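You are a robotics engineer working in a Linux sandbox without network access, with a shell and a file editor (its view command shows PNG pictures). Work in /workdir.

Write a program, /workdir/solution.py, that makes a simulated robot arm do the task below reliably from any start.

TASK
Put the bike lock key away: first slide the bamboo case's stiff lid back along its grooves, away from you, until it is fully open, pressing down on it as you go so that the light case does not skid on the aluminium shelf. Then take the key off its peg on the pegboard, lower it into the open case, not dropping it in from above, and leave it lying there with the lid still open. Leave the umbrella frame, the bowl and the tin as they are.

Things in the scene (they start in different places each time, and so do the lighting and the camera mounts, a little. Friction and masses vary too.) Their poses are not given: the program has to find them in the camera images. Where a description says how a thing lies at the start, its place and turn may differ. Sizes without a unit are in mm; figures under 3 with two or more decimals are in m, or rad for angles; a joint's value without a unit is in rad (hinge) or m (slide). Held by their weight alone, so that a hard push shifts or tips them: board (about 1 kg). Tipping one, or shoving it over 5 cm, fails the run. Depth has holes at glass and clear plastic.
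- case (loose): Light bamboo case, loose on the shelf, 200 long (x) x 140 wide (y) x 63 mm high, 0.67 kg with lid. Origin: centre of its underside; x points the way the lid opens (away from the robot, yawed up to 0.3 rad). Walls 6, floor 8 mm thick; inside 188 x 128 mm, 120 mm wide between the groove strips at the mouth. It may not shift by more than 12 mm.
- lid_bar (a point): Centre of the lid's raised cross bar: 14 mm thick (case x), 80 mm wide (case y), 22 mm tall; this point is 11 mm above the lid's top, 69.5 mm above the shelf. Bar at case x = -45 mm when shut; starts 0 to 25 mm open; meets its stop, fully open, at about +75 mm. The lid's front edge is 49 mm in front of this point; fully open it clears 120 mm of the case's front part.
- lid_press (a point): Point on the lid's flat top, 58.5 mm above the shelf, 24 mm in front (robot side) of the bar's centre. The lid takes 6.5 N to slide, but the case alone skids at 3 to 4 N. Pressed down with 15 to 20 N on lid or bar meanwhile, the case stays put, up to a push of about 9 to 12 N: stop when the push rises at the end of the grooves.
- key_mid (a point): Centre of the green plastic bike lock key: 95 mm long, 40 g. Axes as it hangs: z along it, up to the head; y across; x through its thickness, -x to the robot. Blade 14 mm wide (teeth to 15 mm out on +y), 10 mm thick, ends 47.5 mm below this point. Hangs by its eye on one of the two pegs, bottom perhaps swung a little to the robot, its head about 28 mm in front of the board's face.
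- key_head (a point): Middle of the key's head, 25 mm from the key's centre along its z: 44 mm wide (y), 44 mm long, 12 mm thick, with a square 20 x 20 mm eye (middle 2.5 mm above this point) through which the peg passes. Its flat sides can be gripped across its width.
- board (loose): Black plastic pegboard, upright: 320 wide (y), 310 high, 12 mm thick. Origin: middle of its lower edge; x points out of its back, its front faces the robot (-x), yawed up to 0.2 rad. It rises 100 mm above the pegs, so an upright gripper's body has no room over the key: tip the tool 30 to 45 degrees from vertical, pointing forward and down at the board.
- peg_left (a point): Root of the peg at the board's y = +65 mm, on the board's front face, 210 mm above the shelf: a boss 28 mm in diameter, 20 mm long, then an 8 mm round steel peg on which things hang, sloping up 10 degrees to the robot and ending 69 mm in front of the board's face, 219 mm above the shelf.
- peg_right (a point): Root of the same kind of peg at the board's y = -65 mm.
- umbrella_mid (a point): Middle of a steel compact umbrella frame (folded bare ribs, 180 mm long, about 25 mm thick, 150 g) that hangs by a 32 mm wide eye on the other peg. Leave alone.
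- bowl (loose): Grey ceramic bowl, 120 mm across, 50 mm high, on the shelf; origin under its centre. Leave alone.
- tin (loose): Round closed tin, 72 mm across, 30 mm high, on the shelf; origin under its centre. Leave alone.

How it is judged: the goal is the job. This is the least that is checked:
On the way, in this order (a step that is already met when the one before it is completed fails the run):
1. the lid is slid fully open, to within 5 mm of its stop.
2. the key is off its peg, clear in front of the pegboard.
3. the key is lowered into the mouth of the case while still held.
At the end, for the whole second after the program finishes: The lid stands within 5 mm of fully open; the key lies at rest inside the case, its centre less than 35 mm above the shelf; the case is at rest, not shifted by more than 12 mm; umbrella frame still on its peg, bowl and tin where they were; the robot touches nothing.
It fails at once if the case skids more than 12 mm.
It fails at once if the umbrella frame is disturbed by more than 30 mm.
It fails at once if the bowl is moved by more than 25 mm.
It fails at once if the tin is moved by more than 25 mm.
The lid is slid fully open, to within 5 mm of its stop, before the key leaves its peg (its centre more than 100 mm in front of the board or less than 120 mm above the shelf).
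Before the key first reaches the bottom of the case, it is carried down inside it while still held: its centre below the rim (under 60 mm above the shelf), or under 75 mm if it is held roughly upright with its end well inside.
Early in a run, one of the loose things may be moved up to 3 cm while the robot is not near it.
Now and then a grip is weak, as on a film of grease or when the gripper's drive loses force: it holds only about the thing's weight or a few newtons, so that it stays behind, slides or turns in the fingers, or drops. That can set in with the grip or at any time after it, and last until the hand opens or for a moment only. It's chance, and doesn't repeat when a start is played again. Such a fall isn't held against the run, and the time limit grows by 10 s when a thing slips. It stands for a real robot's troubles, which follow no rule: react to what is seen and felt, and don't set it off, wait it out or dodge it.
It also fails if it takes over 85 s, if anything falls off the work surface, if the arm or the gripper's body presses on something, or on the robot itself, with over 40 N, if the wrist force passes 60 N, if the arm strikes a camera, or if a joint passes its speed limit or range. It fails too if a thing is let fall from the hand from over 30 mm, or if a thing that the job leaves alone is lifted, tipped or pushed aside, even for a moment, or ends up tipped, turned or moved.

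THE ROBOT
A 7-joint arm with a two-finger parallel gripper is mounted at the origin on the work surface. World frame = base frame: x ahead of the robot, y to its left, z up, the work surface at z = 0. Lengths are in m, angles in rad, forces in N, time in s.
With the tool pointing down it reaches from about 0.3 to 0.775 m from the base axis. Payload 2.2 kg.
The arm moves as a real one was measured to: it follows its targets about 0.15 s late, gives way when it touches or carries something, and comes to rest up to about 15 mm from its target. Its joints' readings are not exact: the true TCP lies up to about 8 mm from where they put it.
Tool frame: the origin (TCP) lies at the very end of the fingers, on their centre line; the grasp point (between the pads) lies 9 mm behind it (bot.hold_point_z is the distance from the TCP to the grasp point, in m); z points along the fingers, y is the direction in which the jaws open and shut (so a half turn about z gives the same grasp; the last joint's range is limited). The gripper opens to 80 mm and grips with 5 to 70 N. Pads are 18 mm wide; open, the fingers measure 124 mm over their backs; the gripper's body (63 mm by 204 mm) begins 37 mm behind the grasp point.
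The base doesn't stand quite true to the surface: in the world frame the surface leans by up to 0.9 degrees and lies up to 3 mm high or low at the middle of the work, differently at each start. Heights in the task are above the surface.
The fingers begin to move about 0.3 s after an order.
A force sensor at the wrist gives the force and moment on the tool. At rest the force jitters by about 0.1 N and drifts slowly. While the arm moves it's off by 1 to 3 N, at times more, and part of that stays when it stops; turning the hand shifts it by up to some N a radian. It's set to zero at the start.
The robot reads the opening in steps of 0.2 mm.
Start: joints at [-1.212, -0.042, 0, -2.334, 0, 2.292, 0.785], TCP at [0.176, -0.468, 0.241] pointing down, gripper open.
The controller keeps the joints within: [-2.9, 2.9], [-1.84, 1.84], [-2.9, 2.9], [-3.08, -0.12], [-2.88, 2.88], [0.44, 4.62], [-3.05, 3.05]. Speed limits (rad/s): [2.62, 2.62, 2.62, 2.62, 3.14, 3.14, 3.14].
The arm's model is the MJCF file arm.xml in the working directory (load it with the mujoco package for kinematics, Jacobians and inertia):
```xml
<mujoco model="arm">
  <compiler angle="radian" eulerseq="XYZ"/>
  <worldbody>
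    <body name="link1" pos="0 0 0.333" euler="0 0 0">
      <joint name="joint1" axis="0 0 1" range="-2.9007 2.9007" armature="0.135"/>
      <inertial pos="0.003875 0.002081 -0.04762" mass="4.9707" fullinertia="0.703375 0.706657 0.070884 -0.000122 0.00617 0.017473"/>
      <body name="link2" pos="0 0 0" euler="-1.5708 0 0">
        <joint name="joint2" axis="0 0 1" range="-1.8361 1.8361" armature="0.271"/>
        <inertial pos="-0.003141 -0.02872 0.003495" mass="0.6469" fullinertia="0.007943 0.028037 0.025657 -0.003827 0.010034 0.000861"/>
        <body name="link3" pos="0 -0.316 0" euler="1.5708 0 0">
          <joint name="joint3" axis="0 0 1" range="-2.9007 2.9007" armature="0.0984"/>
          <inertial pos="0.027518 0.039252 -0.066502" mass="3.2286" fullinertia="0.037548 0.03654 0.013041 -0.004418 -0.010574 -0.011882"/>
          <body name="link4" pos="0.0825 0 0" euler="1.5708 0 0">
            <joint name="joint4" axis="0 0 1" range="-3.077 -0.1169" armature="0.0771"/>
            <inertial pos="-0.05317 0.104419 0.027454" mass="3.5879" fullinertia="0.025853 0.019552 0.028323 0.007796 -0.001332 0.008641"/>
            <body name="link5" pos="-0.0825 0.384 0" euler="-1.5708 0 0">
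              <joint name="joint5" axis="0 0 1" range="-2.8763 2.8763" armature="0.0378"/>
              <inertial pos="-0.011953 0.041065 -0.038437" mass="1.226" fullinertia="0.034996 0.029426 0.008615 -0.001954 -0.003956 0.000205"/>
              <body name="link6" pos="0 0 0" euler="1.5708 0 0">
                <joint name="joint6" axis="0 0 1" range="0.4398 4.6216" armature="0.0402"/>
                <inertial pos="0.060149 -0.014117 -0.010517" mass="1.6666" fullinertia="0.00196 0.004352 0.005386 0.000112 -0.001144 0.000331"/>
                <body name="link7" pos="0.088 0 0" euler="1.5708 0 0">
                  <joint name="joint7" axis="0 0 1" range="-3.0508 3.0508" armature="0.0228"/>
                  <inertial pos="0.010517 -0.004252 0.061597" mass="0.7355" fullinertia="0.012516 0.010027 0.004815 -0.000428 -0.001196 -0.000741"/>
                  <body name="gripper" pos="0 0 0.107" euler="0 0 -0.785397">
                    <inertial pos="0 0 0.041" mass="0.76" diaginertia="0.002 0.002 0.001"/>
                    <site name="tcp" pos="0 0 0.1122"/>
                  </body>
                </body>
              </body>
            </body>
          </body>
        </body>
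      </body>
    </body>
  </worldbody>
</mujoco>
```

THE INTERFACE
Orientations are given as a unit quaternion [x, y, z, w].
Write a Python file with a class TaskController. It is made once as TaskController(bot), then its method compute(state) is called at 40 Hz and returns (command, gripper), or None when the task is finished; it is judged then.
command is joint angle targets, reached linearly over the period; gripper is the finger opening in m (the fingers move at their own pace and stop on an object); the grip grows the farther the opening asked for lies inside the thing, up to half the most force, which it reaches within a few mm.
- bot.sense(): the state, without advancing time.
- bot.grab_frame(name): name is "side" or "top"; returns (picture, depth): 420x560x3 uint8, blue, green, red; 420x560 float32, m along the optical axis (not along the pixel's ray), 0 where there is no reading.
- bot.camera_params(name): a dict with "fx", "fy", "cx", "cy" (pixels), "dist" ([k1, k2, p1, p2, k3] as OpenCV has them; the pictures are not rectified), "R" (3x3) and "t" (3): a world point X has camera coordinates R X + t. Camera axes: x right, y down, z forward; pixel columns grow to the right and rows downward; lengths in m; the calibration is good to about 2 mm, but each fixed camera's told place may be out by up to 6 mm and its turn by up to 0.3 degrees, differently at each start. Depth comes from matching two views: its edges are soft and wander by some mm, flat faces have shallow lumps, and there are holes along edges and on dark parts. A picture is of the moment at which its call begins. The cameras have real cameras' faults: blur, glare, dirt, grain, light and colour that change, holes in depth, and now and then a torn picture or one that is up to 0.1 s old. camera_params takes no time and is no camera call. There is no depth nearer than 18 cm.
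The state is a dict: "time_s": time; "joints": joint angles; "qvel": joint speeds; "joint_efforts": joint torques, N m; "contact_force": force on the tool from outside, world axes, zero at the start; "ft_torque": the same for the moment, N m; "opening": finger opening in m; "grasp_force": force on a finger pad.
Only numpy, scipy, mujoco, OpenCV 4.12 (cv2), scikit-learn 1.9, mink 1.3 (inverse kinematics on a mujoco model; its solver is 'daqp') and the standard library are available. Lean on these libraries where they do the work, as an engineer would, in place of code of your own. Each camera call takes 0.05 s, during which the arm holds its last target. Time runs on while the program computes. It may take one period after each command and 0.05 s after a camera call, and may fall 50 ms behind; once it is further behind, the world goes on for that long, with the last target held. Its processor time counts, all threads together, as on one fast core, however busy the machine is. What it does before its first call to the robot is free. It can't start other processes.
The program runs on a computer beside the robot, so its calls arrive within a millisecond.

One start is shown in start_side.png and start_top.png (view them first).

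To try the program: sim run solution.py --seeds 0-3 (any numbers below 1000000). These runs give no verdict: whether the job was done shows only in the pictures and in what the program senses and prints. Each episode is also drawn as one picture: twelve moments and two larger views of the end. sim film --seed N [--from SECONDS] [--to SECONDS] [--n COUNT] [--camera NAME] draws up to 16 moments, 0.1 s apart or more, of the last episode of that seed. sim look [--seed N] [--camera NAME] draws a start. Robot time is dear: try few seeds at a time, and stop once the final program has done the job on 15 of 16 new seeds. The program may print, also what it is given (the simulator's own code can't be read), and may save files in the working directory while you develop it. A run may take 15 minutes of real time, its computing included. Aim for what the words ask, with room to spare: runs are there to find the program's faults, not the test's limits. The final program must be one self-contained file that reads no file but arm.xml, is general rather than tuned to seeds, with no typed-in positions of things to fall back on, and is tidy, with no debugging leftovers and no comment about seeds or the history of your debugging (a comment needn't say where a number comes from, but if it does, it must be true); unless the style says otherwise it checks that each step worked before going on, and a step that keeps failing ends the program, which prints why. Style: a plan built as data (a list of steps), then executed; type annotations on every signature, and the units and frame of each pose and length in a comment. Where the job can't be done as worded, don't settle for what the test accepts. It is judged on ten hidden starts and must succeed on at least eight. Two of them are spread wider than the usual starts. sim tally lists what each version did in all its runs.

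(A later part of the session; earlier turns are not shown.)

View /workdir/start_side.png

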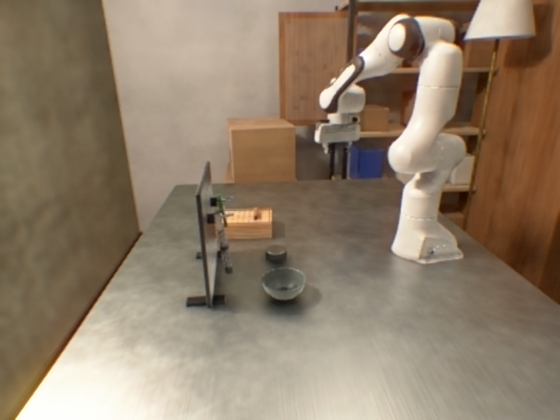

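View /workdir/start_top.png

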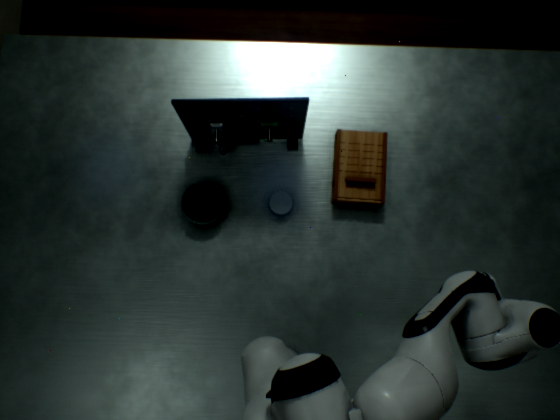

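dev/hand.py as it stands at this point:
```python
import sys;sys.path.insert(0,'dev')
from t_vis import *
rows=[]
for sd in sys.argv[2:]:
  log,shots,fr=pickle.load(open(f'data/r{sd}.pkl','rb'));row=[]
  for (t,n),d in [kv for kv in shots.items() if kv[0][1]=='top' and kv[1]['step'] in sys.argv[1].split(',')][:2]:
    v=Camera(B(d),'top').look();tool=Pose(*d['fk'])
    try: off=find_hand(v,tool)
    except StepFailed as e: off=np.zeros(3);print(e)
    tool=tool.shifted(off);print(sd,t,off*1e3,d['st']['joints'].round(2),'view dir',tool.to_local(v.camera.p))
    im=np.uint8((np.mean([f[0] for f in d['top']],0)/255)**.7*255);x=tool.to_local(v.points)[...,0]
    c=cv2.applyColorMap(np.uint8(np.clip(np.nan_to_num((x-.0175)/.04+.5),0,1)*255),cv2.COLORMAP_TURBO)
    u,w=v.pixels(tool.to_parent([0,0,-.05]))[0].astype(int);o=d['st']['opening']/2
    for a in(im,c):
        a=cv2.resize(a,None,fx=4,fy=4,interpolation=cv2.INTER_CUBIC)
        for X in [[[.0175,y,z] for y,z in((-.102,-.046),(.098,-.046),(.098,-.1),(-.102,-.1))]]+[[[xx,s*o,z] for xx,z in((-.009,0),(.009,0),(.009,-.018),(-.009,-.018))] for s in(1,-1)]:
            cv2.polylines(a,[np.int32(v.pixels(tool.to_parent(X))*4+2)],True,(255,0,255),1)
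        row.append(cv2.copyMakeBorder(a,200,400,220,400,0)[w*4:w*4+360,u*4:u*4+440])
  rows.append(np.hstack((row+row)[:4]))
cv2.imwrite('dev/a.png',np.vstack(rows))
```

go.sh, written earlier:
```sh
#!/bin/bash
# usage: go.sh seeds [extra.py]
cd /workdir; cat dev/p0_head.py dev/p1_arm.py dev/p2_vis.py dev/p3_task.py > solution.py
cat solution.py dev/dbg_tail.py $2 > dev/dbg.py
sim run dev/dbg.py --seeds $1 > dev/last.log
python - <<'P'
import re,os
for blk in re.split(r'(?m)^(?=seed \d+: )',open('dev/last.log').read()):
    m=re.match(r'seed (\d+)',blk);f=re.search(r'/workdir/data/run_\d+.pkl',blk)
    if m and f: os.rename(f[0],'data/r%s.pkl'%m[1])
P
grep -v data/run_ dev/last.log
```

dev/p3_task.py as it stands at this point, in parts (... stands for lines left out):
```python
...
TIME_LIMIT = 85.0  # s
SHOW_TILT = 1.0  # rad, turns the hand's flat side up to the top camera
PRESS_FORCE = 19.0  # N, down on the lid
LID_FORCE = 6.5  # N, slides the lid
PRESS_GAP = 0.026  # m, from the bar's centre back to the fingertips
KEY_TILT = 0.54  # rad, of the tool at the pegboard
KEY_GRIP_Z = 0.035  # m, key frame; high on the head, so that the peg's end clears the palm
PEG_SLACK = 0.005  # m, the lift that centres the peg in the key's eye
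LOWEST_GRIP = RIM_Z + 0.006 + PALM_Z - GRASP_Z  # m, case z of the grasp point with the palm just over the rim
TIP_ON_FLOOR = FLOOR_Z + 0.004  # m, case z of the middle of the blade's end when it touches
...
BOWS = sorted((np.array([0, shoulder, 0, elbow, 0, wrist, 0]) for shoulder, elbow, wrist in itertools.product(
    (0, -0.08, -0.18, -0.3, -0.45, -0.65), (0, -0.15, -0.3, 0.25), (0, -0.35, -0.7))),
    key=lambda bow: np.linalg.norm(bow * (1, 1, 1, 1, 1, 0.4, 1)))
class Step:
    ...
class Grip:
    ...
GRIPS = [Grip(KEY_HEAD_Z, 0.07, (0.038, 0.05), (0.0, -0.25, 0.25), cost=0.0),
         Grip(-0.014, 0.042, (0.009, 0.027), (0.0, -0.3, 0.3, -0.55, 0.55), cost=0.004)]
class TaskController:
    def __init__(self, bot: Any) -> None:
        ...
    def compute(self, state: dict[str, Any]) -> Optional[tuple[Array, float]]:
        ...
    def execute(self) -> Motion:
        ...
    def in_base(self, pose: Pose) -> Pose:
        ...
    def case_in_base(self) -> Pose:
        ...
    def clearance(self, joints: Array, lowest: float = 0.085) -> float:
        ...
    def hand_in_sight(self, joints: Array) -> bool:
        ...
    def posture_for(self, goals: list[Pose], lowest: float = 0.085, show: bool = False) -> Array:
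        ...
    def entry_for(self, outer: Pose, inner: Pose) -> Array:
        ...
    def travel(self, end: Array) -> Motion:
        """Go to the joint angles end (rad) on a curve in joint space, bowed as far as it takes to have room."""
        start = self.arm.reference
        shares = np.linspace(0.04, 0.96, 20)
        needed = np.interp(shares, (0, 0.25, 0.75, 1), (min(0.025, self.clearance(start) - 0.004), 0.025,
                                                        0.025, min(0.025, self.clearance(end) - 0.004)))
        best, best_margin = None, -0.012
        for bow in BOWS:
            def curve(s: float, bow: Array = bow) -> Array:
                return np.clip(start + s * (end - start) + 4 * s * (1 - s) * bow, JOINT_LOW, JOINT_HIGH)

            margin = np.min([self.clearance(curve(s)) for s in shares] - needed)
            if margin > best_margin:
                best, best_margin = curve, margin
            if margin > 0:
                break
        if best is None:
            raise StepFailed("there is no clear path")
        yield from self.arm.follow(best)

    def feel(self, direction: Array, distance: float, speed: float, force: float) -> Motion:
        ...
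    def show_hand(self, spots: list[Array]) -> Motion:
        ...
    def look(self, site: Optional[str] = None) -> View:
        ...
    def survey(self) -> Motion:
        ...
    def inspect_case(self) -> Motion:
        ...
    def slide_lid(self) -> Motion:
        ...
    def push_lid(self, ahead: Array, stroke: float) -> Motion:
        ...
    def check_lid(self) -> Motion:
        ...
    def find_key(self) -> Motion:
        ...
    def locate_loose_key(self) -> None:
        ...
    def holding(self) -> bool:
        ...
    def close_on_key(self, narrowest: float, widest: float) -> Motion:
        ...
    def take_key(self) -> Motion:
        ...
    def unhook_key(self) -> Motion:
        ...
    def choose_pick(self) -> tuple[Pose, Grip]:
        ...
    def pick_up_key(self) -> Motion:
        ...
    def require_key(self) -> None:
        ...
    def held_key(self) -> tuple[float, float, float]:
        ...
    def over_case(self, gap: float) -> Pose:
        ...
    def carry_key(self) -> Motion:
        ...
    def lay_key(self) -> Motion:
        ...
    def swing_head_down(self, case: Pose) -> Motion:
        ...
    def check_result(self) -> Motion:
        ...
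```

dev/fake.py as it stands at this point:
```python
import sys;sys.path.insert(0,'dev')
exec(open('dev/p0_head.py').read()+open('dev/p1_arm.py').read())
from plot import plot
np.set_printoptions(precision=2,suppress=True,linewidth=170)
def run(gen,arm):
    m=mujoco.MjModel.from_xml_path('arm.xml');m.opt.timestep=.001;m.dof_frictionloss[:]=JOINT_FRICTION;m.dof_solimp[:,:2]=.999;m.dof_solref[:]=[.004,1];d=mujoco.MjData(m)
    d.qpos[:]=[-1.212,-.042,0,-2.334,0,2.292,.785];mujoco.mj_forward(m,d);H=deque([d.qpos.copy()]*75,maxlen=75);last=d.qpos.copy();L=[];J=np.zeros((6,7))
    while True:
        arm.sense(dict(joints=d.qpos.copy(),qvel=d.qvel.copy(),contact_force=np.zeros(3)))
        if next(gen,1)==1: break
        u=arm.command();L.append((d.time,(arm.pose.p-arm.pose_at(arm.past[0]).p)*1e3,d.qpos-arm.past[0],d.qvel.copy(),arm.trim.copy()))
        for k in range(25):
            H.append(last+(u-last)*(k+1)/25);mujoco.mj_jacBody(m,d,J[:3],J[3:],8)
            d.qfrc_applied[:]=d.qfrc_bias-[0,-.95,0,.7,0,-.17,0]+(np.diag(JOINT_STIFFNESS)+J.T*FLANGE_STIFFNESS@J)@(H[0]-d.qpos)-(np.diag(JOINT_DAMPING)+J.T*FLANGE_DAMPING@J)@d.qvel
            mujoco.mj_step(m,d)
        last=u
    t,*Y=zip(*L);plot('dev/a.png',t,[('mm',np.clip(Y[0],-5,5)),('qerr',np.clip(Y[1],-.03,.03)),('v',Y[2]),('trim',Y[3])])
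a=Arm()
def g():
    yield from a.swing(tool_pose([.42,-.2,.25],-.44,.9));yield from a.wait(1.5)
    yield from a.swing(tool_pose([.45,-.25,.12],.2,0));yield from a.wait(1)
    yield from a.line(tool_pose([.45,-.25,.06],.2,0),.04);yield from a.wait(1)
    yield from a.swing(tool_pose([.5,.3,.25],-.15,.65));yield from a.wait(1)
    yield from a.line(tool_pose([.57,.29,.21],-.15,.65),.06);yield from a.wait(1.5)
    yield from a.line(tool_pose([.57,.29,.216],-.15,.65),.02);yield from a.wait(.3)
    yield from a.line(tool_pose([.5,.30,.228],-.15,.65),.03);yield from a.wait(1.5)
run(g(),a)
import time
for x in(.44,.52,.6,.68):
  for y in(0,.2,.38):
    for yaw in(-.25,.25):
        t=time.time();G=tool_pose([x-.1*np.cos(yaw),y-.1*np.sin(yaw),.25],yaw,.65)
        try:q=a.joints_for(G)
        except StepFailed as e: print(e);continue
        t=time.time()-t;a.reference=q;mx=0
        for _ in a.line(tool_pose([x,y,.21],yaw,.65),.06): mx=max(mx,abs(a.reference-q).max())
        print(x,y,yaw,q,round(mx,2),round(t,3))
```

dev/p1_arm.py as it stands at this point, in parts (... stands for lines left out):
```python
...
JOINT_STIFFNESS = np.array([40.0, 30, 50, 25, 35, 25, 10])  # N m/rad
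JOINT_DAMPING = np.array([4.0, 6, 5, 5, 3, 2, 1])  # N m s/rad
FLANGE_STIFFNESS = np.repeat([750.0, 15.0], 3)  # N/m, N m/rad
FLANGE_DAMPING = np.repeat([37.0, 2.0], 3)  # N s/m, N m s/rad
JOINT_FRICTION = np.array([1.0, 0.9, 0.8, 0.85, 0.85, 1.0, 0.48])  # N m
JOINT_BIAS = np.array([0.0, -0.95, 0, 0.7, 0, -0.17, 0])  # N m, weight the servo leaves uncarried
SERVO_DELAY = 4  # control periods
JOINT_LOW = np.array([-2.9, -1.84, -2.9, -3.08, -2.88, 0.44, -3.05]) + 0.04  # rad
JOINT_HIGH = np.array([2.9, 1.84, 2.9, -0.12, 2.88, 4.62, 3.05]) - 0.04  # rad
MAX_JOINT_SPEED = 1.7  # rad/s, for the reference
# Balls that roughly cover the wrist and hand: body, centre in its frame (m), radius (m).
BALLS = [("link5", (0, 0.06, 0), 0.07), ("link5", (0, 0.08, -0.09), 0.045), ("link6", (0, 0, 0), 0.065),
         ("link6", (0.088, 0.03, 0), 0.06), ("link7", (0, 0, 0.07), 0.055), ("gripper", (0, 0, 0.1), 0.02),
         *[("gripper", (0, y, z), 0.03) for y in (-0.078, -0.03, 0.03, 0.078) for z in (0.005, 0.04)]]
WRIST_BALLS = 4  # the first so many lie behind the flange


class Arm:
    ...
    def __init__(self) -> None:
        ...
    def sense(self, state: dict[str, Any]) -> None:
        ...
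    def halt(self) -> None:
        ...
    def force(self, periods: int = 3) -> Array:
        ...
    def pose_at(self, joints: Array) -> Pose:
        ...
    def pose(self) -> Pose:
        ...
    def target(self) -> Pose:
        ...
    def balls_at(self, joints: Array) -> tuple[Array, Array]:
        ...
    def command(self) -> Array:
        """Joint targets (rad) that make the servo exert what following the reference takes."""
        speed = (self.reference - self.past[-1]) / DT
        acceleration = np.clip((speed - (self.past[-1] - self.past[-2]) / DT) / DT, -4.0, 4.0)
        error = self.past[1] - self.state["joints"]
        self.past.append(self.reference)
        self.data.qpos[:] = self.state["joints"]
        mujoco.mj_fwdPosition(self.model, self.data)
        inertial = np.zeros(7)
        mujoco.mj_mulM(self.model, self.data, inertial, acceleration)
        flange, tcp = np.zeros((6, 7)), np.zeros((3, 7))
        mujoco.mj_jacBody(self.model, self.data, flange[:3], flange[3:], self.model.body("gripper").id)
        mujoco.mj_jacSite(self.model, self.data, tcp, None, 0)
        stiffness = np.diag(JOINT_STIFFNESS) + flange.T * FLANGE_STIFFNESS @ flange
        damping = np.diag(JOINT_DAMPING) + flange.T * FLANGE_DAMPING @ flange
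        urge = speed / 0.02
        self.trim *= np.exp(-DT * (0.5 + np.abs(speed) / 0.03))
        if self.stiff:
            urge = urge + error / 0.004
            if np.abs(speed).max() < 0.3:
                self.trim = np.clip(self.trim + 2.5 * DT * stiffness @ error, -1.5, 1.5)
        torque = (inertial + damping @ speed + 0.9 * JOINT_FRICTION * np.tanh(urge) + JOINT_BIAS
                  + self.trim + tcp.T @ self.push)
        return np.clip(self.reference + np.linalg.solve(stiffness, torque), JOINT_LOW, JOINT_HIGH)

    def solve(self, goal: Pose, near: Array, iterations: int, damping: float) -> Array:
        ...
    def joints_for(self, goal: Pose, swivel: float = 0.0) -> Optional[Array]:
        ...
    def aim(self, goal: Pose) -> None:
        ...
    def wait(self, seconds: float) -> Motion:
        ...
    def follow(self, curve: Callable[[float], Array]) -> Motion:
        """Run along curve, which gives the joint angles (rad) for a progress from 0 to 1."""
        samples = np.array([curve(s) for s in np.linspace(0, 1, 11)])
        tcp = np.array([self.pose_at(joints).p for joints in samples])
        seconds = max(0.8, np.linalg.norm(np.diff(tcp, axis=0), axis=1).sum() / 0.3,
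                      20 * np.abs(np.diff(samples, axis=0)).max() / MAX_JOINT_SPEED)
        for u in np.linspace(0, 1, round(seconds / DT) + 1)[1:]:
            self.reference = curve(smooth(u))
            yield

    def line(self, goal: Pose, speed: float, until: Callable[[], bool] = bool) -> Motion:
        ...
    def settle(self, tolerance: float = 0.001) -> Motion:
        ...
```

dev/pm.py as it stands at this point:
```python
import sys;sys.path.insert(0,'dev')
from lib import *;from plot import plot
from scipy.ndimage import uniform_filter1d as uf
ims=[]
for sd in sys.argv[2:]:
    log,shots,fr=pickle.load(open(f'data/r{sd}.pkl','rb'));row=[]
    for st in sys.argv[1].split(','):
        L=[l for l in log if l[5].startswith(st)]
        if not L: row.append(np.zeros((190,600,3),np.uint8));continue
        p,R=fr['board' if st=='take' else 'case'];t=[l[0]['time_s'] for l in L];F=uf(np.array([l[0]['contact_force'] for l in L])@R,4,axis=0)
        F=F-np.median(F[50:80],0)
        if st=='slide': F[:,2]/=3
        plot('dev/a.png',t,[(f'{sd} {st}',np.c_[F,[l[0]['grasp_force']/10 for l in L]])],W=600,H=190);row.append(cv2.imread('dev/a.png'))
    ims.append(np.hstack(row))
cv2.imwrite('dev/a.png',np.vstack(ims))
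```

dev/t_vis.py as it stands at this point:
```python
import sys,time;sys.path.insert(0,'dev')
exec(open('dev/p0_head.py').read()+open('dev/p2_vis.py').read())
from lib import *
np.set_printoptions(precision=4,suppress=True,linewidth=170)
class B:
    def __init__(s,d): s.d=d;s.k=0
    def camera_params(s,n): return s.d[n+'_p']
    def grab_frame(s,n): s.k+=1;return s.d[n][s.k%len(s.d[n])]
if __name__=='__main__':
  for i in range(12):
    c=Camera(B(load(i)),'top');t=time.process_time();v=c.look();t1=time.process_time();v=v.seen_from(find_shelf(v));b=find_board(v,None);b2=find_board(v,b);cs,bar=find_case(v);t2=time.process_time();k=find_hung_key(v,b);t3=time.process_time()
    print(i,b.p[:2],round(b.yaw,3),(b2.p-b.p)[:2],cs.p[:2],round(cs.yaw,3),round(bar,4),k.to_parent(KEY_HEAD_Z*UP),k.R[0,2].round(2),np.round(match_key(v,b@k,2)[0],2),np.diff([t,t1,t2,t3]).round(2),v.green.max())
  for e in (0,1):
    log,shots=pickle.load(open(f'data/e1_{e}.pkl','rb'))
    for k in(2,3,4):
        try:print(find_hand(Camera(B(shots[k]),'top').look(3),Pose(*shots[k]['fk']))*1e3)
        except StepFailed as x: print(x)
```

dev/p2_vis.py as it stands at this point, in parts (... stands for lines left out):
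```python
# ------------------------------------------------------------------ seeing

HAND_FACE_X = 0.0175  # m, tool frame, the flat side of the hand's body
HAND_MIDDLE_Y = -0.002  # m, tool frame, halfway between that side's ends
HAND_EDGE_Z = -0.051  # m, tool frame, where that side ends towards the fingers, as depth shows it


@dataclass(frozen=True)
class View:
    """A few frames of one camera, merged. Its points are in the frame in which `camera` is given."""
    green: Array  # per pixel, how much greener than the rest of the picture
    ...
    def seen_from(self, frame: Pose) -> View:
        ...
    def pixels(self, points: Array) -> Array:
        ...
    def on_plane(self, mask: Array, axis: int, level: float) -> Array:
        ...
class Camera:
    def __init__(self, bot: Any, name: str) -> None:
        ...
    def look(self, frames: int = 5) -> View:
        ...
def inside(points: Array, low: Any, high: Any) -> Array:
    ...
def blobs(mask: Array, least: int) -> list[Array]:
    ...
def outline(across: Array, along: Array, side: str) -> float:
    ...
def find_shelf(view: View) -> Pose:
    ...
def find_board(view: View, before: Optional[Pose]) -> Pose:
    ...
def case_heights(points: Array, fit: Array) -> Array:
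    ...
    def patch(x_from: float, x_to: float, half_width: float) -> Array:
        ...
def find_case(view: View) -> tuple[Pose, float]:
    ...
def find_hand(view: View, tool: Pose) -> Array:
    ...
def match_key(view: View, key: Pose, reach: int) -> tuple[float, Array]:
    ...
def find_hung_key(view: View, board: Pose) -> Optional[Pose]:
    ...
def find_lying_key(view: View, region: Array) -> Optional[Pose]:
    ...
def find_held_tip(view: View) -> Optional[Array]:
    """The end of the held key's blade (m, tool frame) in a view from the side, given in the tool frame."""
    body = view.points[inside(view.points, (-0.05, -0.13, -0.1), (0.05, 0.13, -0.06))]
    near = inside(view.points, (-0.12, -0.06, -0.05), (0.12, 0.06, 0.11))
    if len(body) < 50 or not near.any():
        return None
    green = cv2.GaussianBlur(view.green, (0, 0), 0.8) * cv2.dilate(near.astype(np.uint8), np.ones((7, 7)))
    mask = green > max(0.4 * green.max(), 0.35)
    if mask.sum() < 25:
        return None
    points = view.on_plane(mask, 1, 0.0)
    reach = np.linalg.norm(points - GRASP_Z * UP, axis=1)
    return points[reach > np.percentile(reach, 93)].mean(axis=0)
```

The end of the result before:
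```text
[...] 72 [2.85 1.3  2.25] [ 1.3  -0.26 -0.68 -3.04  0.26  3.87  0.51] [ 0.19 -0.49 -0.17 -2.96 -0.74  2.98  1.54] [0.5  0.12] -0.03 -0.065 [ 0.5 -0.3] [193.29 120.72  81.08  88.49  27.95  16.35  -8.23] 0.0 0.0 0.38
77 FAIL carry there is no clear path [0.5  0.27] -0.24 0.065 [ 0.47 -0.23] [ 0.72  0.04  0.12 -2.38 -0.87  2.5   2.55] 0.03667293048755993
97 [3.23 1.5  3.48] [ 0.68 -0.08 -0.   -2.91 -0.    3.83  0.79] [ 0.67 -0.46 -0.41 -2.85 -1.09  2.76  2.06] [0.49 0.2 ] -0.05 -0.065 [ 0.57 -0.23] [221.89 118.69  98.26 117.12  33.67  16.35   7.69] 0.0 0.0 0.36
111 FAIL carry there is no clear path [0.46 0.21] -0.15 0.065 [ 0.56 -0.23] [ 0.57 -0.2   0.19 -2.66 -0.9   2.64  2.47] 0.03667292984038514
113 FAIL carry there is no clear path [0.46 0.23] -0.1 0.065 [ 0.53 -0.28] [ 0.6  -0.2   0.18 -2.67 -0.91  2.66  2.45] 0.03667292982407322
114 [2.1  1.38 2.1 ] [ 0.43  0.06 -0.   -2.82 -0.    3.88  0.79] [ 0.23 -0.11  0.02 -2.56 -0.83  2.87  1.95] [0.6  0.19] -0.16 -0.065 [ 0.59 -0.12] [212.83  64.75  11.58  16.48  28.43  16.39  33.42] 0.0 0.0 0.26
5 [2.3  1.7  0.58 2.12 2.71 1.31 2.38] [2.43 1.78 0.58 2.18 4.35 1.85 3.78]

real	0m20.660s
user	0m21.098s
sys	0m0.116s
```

```bash
cd /workdir; python - <<'E'
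s=open('dev/p3_task.py').read()
s=s.replace("for bow in BOWS:","for flatness, bow in itertools.product((3, 8), BOWS):")
s=s.replace('''bow: Array = bow) -> Array:
                return np.clip(start + s * (end - start) + 4 * s * (1 - s) * bow, JOINT_LOW, JOINT_HIGH)

            margin = np.min([self.clearance(curve(s)) for s in shares] - needed)
''','''flatness: int = flatness, bow: Array = bow) -> Array:
                bulge = 1 - abs(2 * s - 1) ** flatness
                return np.clip(start + s * (end - start) + bulge * bow, JOINT_LOW, JOINT_HIGH)

            margins = (self.clearance(curve(s)) - gap for s, gap in zip(shares, needed))
            margin = min(itertools.chain(margins))
''').replace('''            margins = (self.clearance(curve(s)) - gap for s, gap in zip(shares, needed))
            margin = min(itertools.chain(margins))
''','''            margin = np.inf
            for share, gap in zip(shares, needed):
                margin = min(margin, self.clearance(curve(share)) - gap)
                if margin < best_margin:
                    break
''')
open('dev/p3_task.py','w').write(s)
s=open('dev/p1_arm.py').read()
s=s.replace("[curve(s) for s in np.linspace(0, 1, 11)]","[curve(smooth(u)) for u in np.linspace(0, 1, 21)]").replace("20 * np.abs(np.diff(samples, axis=0)).max() / MAX_JOINT_SPEED)","20 * np.abs(np.diff(samples, axis=0)).max() / MAX_JOINT_SPEED,\n                      20 * np.sqrt(np.abs(np.diff(samples, 2, axis=0)).max() / MAX_JOINT_ACCELERATION))")
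s=s.replace("# rad/s, for the reference\n","# rad/s, for the reference\nMAX_JOINT_ACCELERATION = 4.0  # rad/s^2\n").replace("/ DT, -4.0, 4.0)","/ DT,\n                               -MAX_JOINT_ACCELERATION, MAX_JOINT_ACCELERATION)")
open('dev/p1_arm.py','w').write(s)
E
time python dev/t_path.py
cat > dev/snap.py <<'E'
_oc=_Base.close_on_key
def _close(s,*a):
    c=s.cur;s.cur='atgrasp';s.top.look();s.side.look(3);s.cur=c
    yield
    r=yield from _oc(s,*a)
    return r
_Base.close_on_key=_close
_ol=Arm.line
_ot=_Base.travel
def _tr(s,e):
    yield from _ot(s,e)
    if s.cur=='take the key':
        yield from s.arm.settle();s.cur='atouter';s.top.look();s.cur='take the key'
        yield
_Base.travel=_tr
E
dev/go.sh 2,3,6,8 dev/snap.py
```

```text
1 [3.53 1.78 3.83] [ 0.79  0.   -0.   -2.8   0.    3.8   0.79] [ 0.64 -0.11  0.15 -2.5  -0.82  2.56  2.4 ] [0.47 0.25] -0.16 0.065 [ 0.59 -0.21] [231.14 136.7  137.62 170.01  39.32  16.39  11.26] 0.0 0.0 0.2
7 [2.7  1.65 3.88] [ 0.59 -0.03 -0.   -2.95 -0.    3.92  0.79] [ 0.61 -0.02  0.06 -2.4  -0.84  2.62  2.29] [0.53 0.24] -0.15 0.065 [ 0.61 -0.26] [233.77 158.14 158.91 185.79  40.96  16.36   6.96] 0.0 0.0 0.21
72 [2.7  1.25 1.85] [ 1.3  -0.26 -0.68 -3.04  0.26  3.87  0.51] [ 0.19 -0.49 -0.17 -2.96 -0.74  2.98  1.54] [0.5  0.12] -0.03 -0.065 [ 0.5 -0.3] [193.29 120.72  81.08  88.53  28.74  16.41  -8.04] 0.0 0.0 0.38
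90 [3.18 1.73 3.43] [ 0.77 -0.03 -0.   -2.85  0.    3.82  0.79] [ 0.6  -0.16  0.16 -2.55 -0.83  2.6   2.36] [0.47 0.24] -0.14 0.065 [ 0.52 -0.14] [145.76  72.07  68.15  84.1   44.44  16.35   8.73] 0.0 0.0 0.22
97 [3.3 1.4 2.2] [ 0.68 -0.08 -0.   -2.91 -0.    3.83  0.79] [ 0.67 -0.46 -0.41 -2.85 -1.09  2.76  2.06] [0.49 0.2 ] -0.05 -0.065 [ 0.57 -0.23] [221.89 118.71  98.26 117.15  50.35  16.35   7.74] 0.0 0.0 0.36
111 [3.38 1.7  3.73] [ 0.74 -0.07 -0.   -2.9  -0.    3.83  0.79] [ 0.54 -0.21  0.17 -2.61 -0.82  2.63  2.33] [0.46 0.21] -0.15 0.065 [ 0.56 -0.23] [215.36 117.99 117.85 137.09  43.51  16.35   9.51] 0.0 0.0 0.23
113 [3.6  1.68 3.93] [ 0.77 -0.07 -0.   -2.9  -0.    3.83  0.79] [ 0.57 -0.21  0.17 -2.61 -0.82  2.64  2.31] [0.46 0.23] -0.1 0.065 [ 0.53 -0.28] [210.37 176.3  176.72 198.61  41.34  16.39   1.09] 0.0 0.0 0.23
114 [2.1  1.3  1.75] [ 0.43  0.06 -0.   -2.82 -0.    3.88  0.79] [ 0.23 -0.11  0.02 -2.56 -0.83  2.87  1.95] [0.6  0.19] -0.16 -0.065 [ 0.59 -0.12] [212.83  64.67  11.58  16.52  37.69  16.35  36.67] 0.0 0.0 0.26
0 [2.16 1.58 0.58 1.99 2.73 1.31 2.06] [2.27 1.65 0.58 2.05 4.1  1.8  3.93]
seed 2: ran (38.32 s, 0.97 s of it while the program computed)
  peaks (forces smoothed over 0.04 s; joint_speed as a share of its limit): {'wrist_N': 21.83, 'joint_speed': 0.55}
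  printed:
    0.0 survey: case [ 0.4513 -0.2059] -0.253 bar -0.0273 board [0.5451 0.1197] -0.09 err [0. 0. 0.]
    2.6 find the lid: case [ 0.4517 -0.2054] -0.252 bar -0.0273 board [0.5449 0.1191] -0.09 err [0.1883 3.5556 3.9352]
    12.8 slide the lid: lid felt-seen 1.5
    14.8 check the lid: case [ 0.4515 -0.2065] -0.246 bar 0.0776 board [0.5457 0.1194] -0.09 err [0.1865 3.1821 3.7623]
    17.7 find the key: peg head [-0.0246 -0.0646  0.203 ] board [0.5455 0.1201] err [ 4.4522 -6.1539  2.2994]
    25.6 take the key: grip 0.0437 35.0
    tip [-0.041   0.      0.0621] [-0.0421  0.      0.0581]
    27.4 carry the key: 
    touch -0.03619013730335194 0.07307929690559446 0.7319043752962092 1.3247348148148042 (-1.0, 0.5234393831918612, 0.0821065248940338)
    34.6 lay the key down: 
    36.5 check the result: case [ 0.4516 -0.2065] -0.249 bar 0.0774 board [0.5454 0.119 ] -0.09 err [-0.6677  3.9835  4.3897] key [-0.0412 -0.0003  0.0127]
    36.5 s: done, the key lies in the open case.
seed 3: ran (40.14 s, 0.97 s of it while the program computed)
  peaks (forces smoothed over 0.04 s; joint_speed as a share of its limit): {'wrist_N': 21.91, 'joint_speed': 0.55}
  printed:
    0.0 survey: case [ 0.4106 -0.3156] 0.064 bar -0.0441 board [0.4958 0.2749] 0.09 err [0. 0. 0.]
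    2.6 find the lid: case [ 0.4105 -0.3162] 0.073 bar -0.0440 board [0.4963 0.2747] 0.09 err [-4.0493 -0.7551  2.8563]
    13.0 slide the lid: lid felt-seen 0.7
    15.0 check the lid: case [ 0.4097 -0.3176] 0.048 bar 0.0760 board [0.4961 0.2758] 0.09 err [-4.3117  0.8986  3.9994]
    18.6 find the key: peg head [-0.0261 -0.0626  0.203 ] board [0.496  0.2758] err [  0.8295 -13.9146   2.1207]
    26.8 take the key: grip 0.0437 35.0
    tip [-0.0463  0.      0.0588] None
    29.4 carry the key: 
    touch -0.031025817514208017 0.07294229269503356 0.7346458951189798 1.3247910860225178 (-1.0, 0.5995966459641296, 0.08212492539553454)
    36.4 lay the key down: 
    38.3 check the result: case [ 0.4097 -0.3174] 0.048 bar 0.0763 board [0.4958 0.2773] 0.09 err [-4.5832 -1.7777  2.7156] key [-0.038  -0.0038  0.0122]
    38.3 s: done, the key lies in the open case.
seed 6: ran (38.69 s, 0.84 s of it while the program computed)
  peaks (forces smoothed over 0.04 s; joint_speed as a share of its limit): {'wrist_N': 21.65, 'joint_speed': 0.55}
  printed:
    0.0 survey: case [ 0.511  -0.2726] -0.061 bar -0.0191 board [0.6423 0.2015] 0.07 err [0. 0. 0.]
    2.4 find the lid: case [ 0.5112 -0.2727] -0.062 bar -0.0194 board [0.6425 0.2008] 0.07 err [-6.9535  1.1917  4.7935]
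    12.4 slide the lid: lid felt-seen 3.1
    14.4 check the lid: case [ 0.512  -0.2745] -0.071 bar 0.0757 board [0.642  0.2019] 0.07 err [-7.8832  1.773   5.0812]
    17.4 find the key: peg head [-0.0289  0.0642  0.203 ] board [0.6417 0.2015] err [ -4.7937 -11.9793   2.4001]
    26.0 take the key: grip 0.0437 35.0
    tip [-0.0507  0.      0.0553] [-0.0507  0.      0.0532]
    28.0 carry the key: 
    touch -0.026398945867451385 0.07089456327090214 0.7684904373276752 1.3241513905394147 (-1.0, 0.6677308393161786, 0.08191624711833696)
    34.9 lay the key down: 
    36.8 check the result: case [ 0.5109 -0.2741] -0.072 bar 0.0760 board [0.6421 0.2021] 0.07 err [-6.865   1.2833  4.02  ] key [-0.0269 -0.0028  0.0111]
    36.8 s: done, the key lies in the open case.
seed 8: ran (39.18 s, 0.91 s of it while the program computed)
  peaks (forces smoothed over 0.04 s; joint_speed as a share of its limit): {'wrist_N': 21.7, 'joint_speed': 0.55}
  printed:
    0.0 survey: case [ 0.4875 -0.2629] 0.176 bar -0.0237 board [0.5798 0.2533] -0.15 err [0. 0. 0.]
    2.4 find the lid: case [ 0.4882 -0.2621] 0.188 bar -0.0249 board [0.5796 0.2518] -0.15 err [-7.845  -0.4339  3.1529]
    12.4 slide the lid: lid felt-seen 1.8
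    14.4 check the lid: case [ 0.4882 -0.2631] 0.170 bar 0.0763 board [0.5801 0.2534] -0.15 err [-7.1409 -0.4709  2.7568]
    17.5 find the key: peg head [-0.0308  0.0661  0.203 ] board [0.5799 0.2532] err [  0.276  -12.3237   1.3719]
    25.8 take the key: grip 0.0437 35.0
    tip [-0.0456  0.      0.059 ] [-0.0475  0.      0.0541]
    28.4 carry the key: 
    touch -0.031173542352647077 0.07604549964939597 0.673106132735547 1.3241360010421572 (-1.0, 0.5909662014514752, 0.08191124030821338)
    35.4 lay the key down: 
    37.4 check the result: case [ 0.4884 -0.263 ] 0.173 bar 0.0759 board [0.5801 0.2541] -0.16 err [-6.8631  0.5325  2.4834] key [0.0139 0.0098 0.0128]
    37.4 s: done, the key lies in the open case.
seed 2 drawn, picture: /workdir/pics/film_28_2.png
seed 3 drawn, picture: /workdir/pics/film_28_3.png
seed 6 drawn, picture: /workdir/pics/film_28_6.png
seed 8 drawn, picture: /workdir/pics/film_28_8.png
4 run

real	0m15.563s
user	0m15.957s
sys	0m0.172s
```

```bash
cd /workdir; python dev/pm.py slide,take,lay 2 3 6 8; cp dev/a.png dev/b.png; python dev/hand.py "find the key,atouter" 2 3 6 8;  cp dev/a.png dev/c.png; python dev/hand.py "atgrasp" 2 3 6 8
```

View /workdir/dev/b.png

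View /workdir/dev/c.png

View /workdir/pics/film_28_8.png

```text
2 17.7167 [ 4.4522 -6.1539  2.2994] [ 0.46 -0.08  0.   -2.9  -0.04  3.83  0.8 ] view dir [ 0.8651  0.0606 -0.9114]
2 19.3833 [ 0.0943 -4.8925  5.8938] [ 0.19 -0.34 -0.14 -2.82 -0.78  2.98  1.67] view dir [ 0.4403  0.0594 -1.1843]
3 18.5833 [  0.8295 -13.9146   2.1207] [ 0.63 -0.05  0.   -3.03 -0.    3.99  0.78] view dir [ 0.9047  0.1008 -0.8921]
3 20.5667 [ -3.0323 -10.6347   4.6301] [ 0.69 -0.28 -0.26 -2.73 -1.03  2.85  2.05] view dir [ 0.4599  0.187  -1.1758]
6 17.3917 [ -4.7937 -11.9793   2.4001] [ 0.34  0.12  0.   -2.71 -0.03  3.82  0.79] view dir [ 0.8594  0.0759 -0.939 ]
the hand is not in view
6 19.975 [0. 0. 0.] [ 0.5   0.12 -0.06 -2.28 -0.64  2.84  1.73] view dir [ 0.3442  0.2567 -1.2343]
8 17.4583 [  0.276  -12.3237   1.3719] [ 0.54  0.08  0.   -2.77 -0.02  3.84  0.79] view dir [ 0.8619  0.085  -0.9354]
8 19.5667 [ -6.1311 -13.422   12.9214] [ 0.67  0.12 -0.   -2.21 -0.77  2.58  2.22] view dir [ 0.4451  0.3526 -1.1579]
2 21.4167 [ 5.888  -3.8116  4.068 ] [ 0.11 -0.02 -0.11 -2.59 -0.95  3.09  1.81] view dir [ 0.3911  0.0618 -1.2598]
the hand is not in view
3 22.5917 [0. 0. 0.] [ 0.63  0.01 -0.27 -2.52 -1.09  2.99  2.09] view dir [ 0.4148  0.1966 -1.2519]
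the hand is not in view
6 21.975 [0. 0. 0.] [ 0.46  0.36 -0.06 -2.05 -0.59  2.87  1.65] view dir [ 0.3015  0.2576 -1.3039]
the hand is not in view
8 21.775 [0. 0. 0.] [ 0.59  0.33 -0.03 -2.05 -0.78  2.65  2.16] view dir [ 0.4047  0.3642 -1.2429]
```

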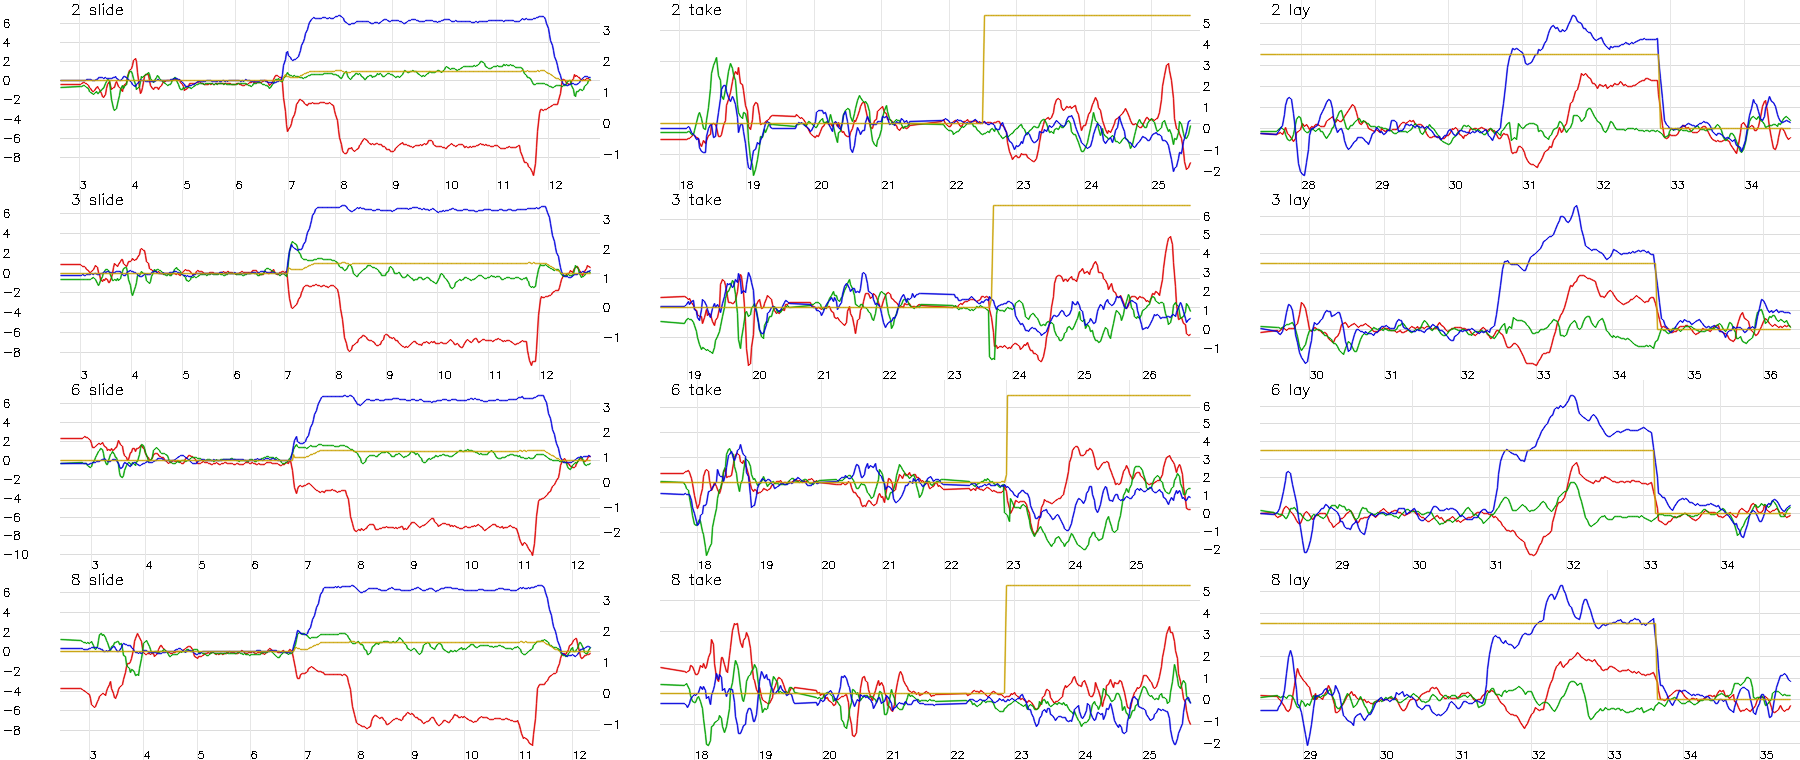

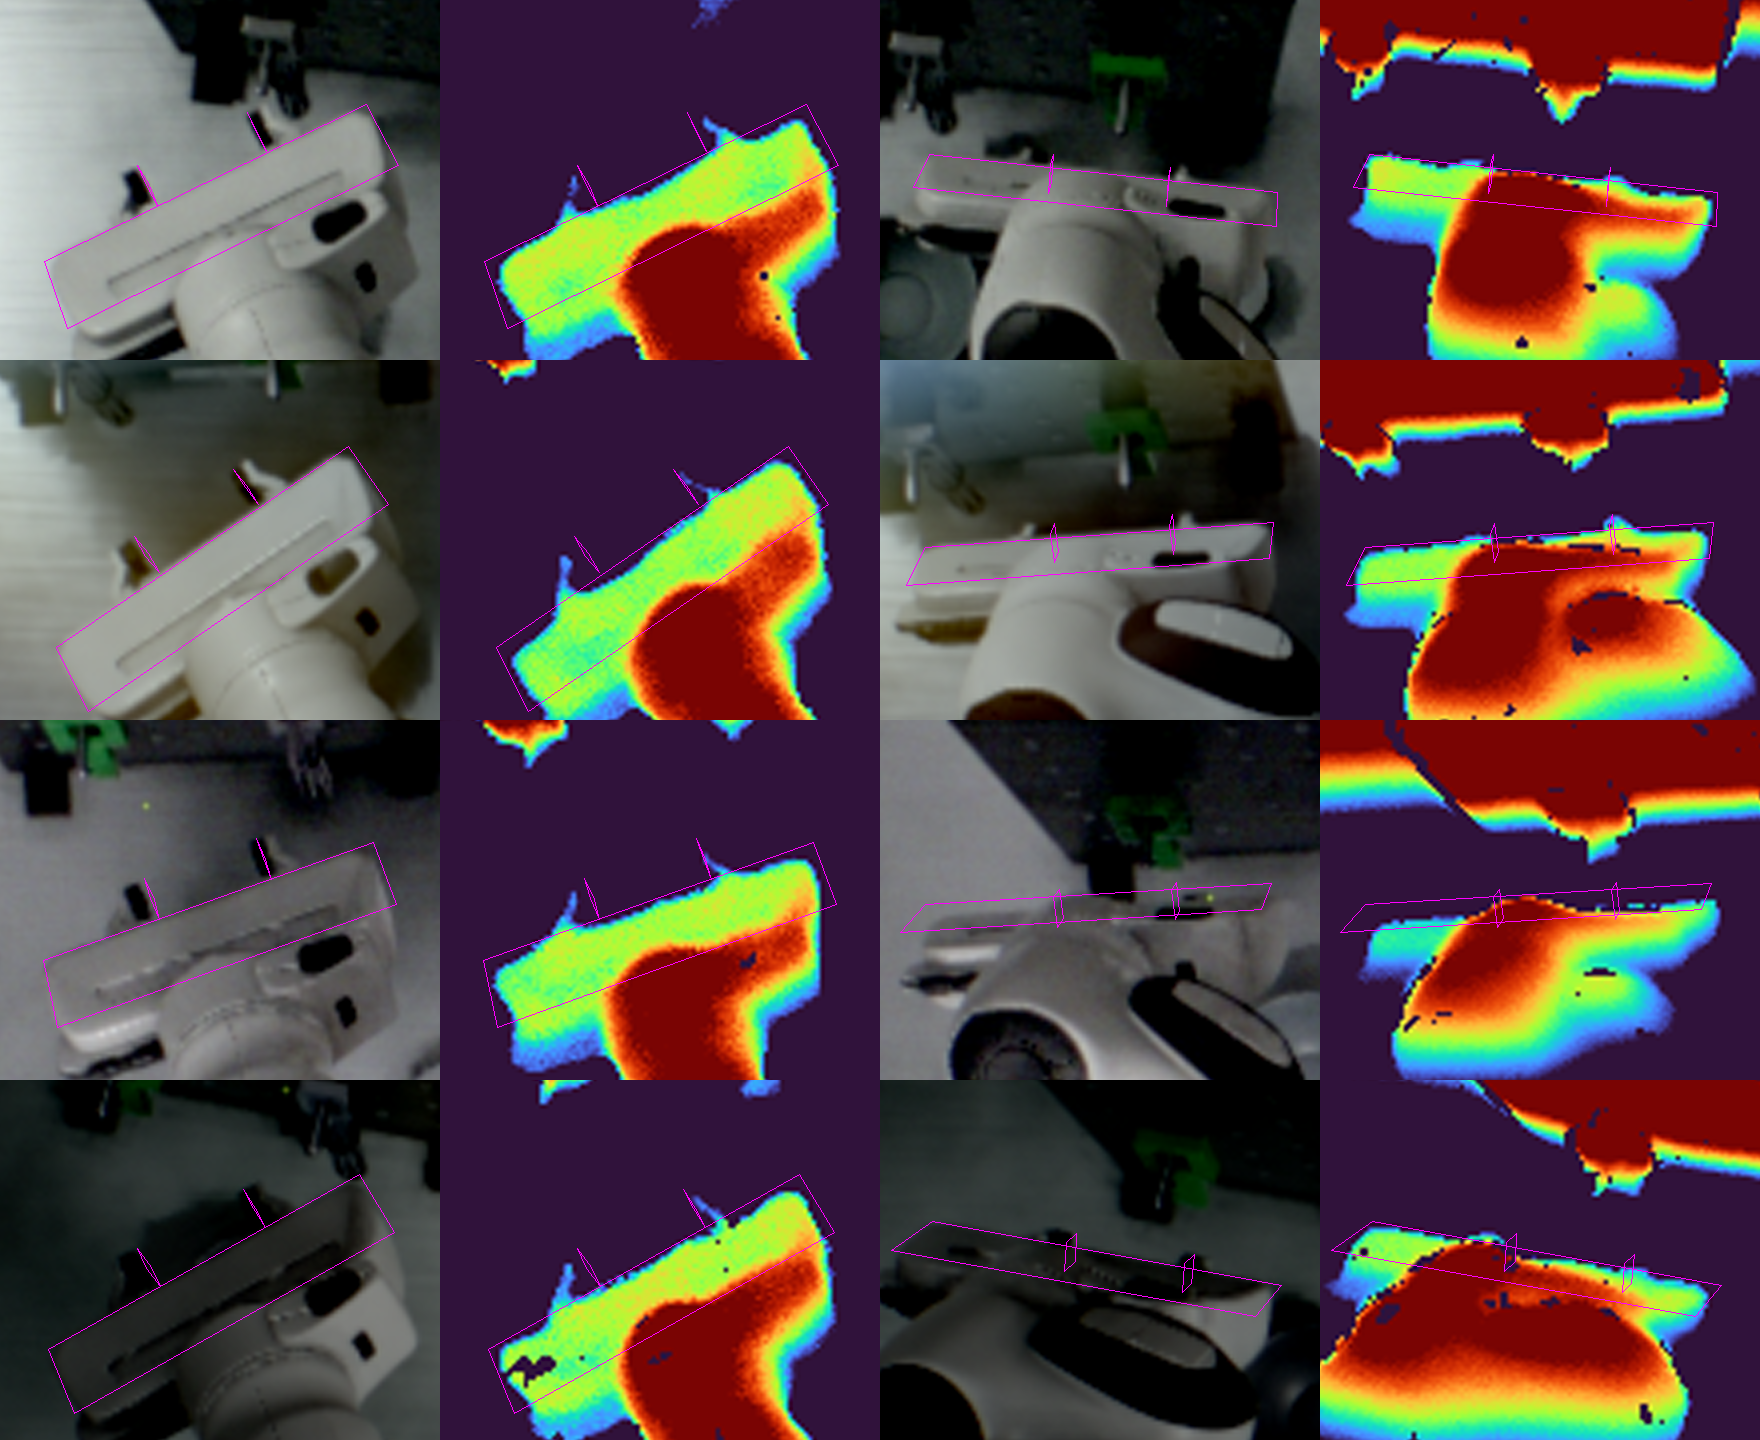

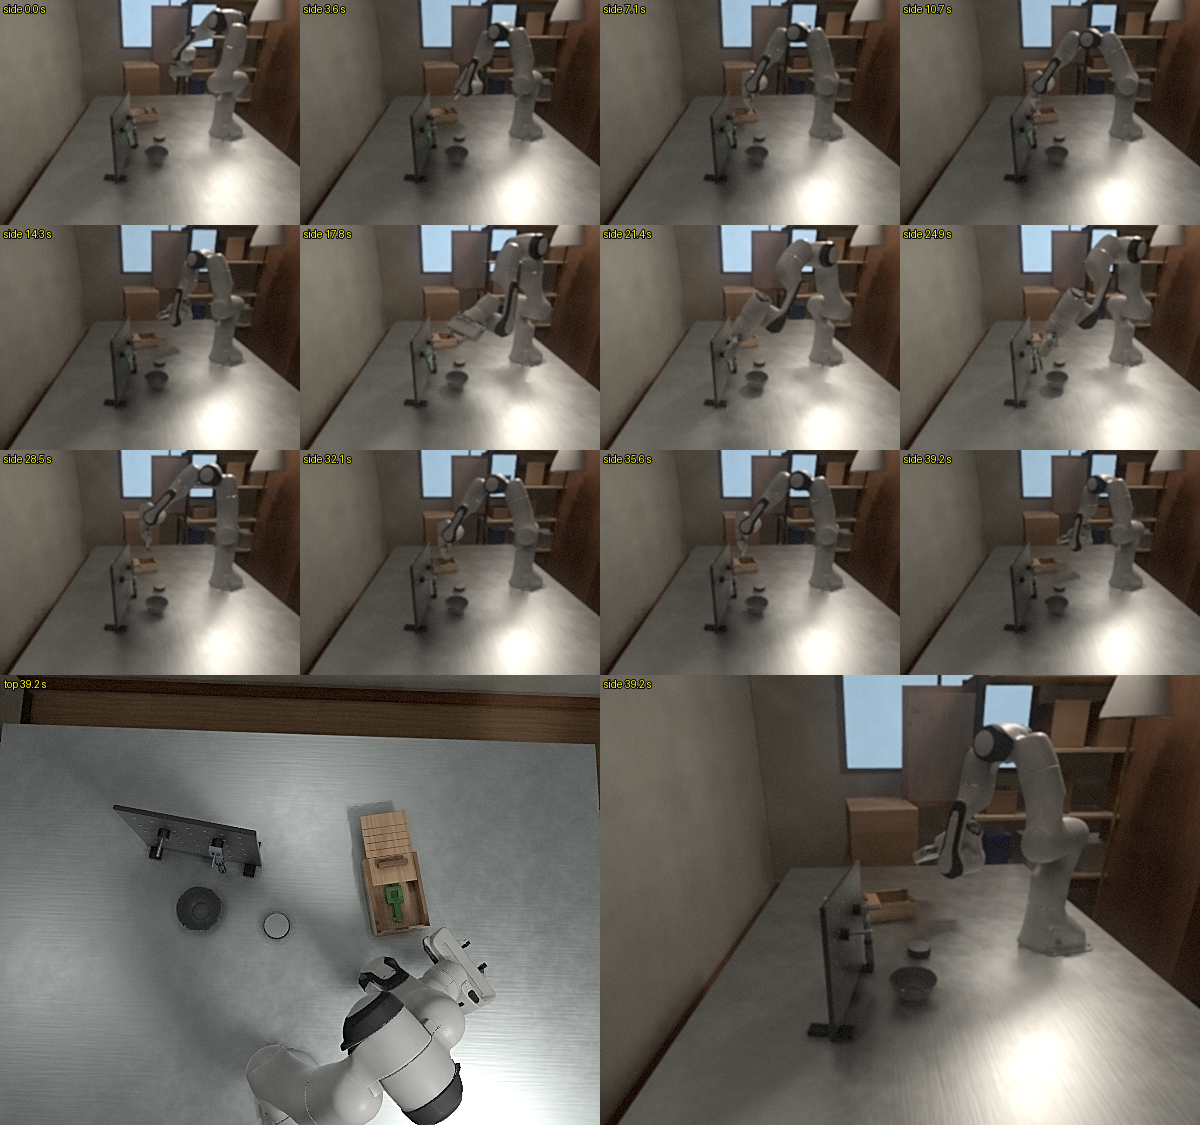

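```bash
cd /workdir; cat > dev/t_pad.py <<'E'
import sys;sys.path.insert(0,'dev')
from t_vis import *
R=[];ims=[]
for sd in range(1,9):
  log,shots,fr=pickle.load(open(f'data/r{sd}.pkl','rb'))
  for (t,n),d in shots.items():
    if n=='top' and d['step'] in('find the lid','find the key','check the result'):
        v=Camera(B(d),'top').look();tool=Pose(*d['fk']);tool=tool.shifted(find_hand(v,tool));o=d['st']['opening']/2
        g=np.mean([f[0] for f in d['top']],0).mean(2).astype(np.float32);ys=np.arange(-.012,.018,.0005);res=[]
        for s in(1,-1):
            pr=np.mean([[cv2.getRectSubPix(g,(1,1),tuple(p))[0,0] for p in v.pixels(tool.to_parent([[.006,s*(o+y),z] for y in ys]))] for z in(-.004,-.008,-.012)],0)
            w=np.maximum(0,(pr.min()+min(pr[:8].max(),pr[-20:].max()))/2-pr);res+=[s*(ys@w)/w.sum(),min(pr[:8].max(),pr[-20:].max())-pr.min()]
        if min(res[1],res[3])>15: R.append((d['step']=='find the key',(res[0]+res[2])/2*1e3))
    if n=='top' and d['step']=='check the result':
        v=v.seen_from(find_shelf(v));k=find_lying_key(v,inside(v.points,(.2,-.6,-.01),(.85,.6,.1)))
        im=np.uint8((np.mean([f[0] for f in d['top']],0)/255)**.6*255);u,w=v.pixels(k.p)[0].astype(int);row=[]
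        for a in(im,cv2.cvtColor(np.uint8(np.clip(v.green*60,0,255)),cv2.COLOR_GRAY2BGR)):
            a=cv2.resize(a,None,fx=3,fy=3,interpolation=cv2.INTER_CUBIC)
            for b in KEY_BOXES: cv2.polylines(a,[cv2.convexHull(np.int32(v.pixels(k.to_parent(box_corners(*b)))*3+1))],True,(255,0,255))
            row.append(a[w*3-110:w*3+110,u*3-100:u*3+100])
        ims.append(np.vstack(row))
    if n=='side' and d['step']=='carry the key':
        print(sd,find_held_tip(Camera(B(d),'side').look(3).seen_from(Pose(*d['fk']))))
R=np.array(R)
for k in(0,1): print(k,R[R[:,0]==k,1].round(1),R[R[:,0]==k,1].mean())
cv2.imwrite('dev/a.png',np.hstack(ims))
E
python - <<'E'
s=open('dev/p2_vis.py').read()
s=s.replace("HAND_FACE_X = 0.0175","HAND_FACE_X = 0.019").replace("HAND_EDGE_Z = -0.051 ","HAND_EDGE_Z = -0.0525 ")
s=s.replace("(-0.05, -0.13, -0.1), (0.05, 0.13, -0.06))]","(-0.05, -0.13, -0.09), (0.05, 0.13, -0.065))]")
s=s.replace("    points = view.on_plane(mask, 1, 0.0)\n","    points = view.on_plane(mask, 1, 0.0) - (np.percentile(body[:, 0], (3, 97)).mean(), 0, 0)\n")
open('dev/p2_vis.py','w').write(s)
E
python dev/t_pad.py
```

View /workdir/dev/a.png

```text
1 [-0.0585  0.      0.05  ]
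2 [-0.0435  0.      0.0581]
3 None
4 [-0.0389  0.      0.043 ]
5 [-0.0423  0.      0.0522]
6 [-0.0428  0.      0.0532]
7 [-0.0491  0.      0.0557]
8 [-0.047   0.      0.0541]
0 [-0.   0.   0.   0.2  0.8  1.  -0.1 -2.7  0.3 -0.8  0.8  1.2  0.2  0.8  0.7  1.3] 0.23065331197069067
1 [-1.3 -2.2 -4.  -1.9 -5.3 -2.2] -2.814980311357452
```

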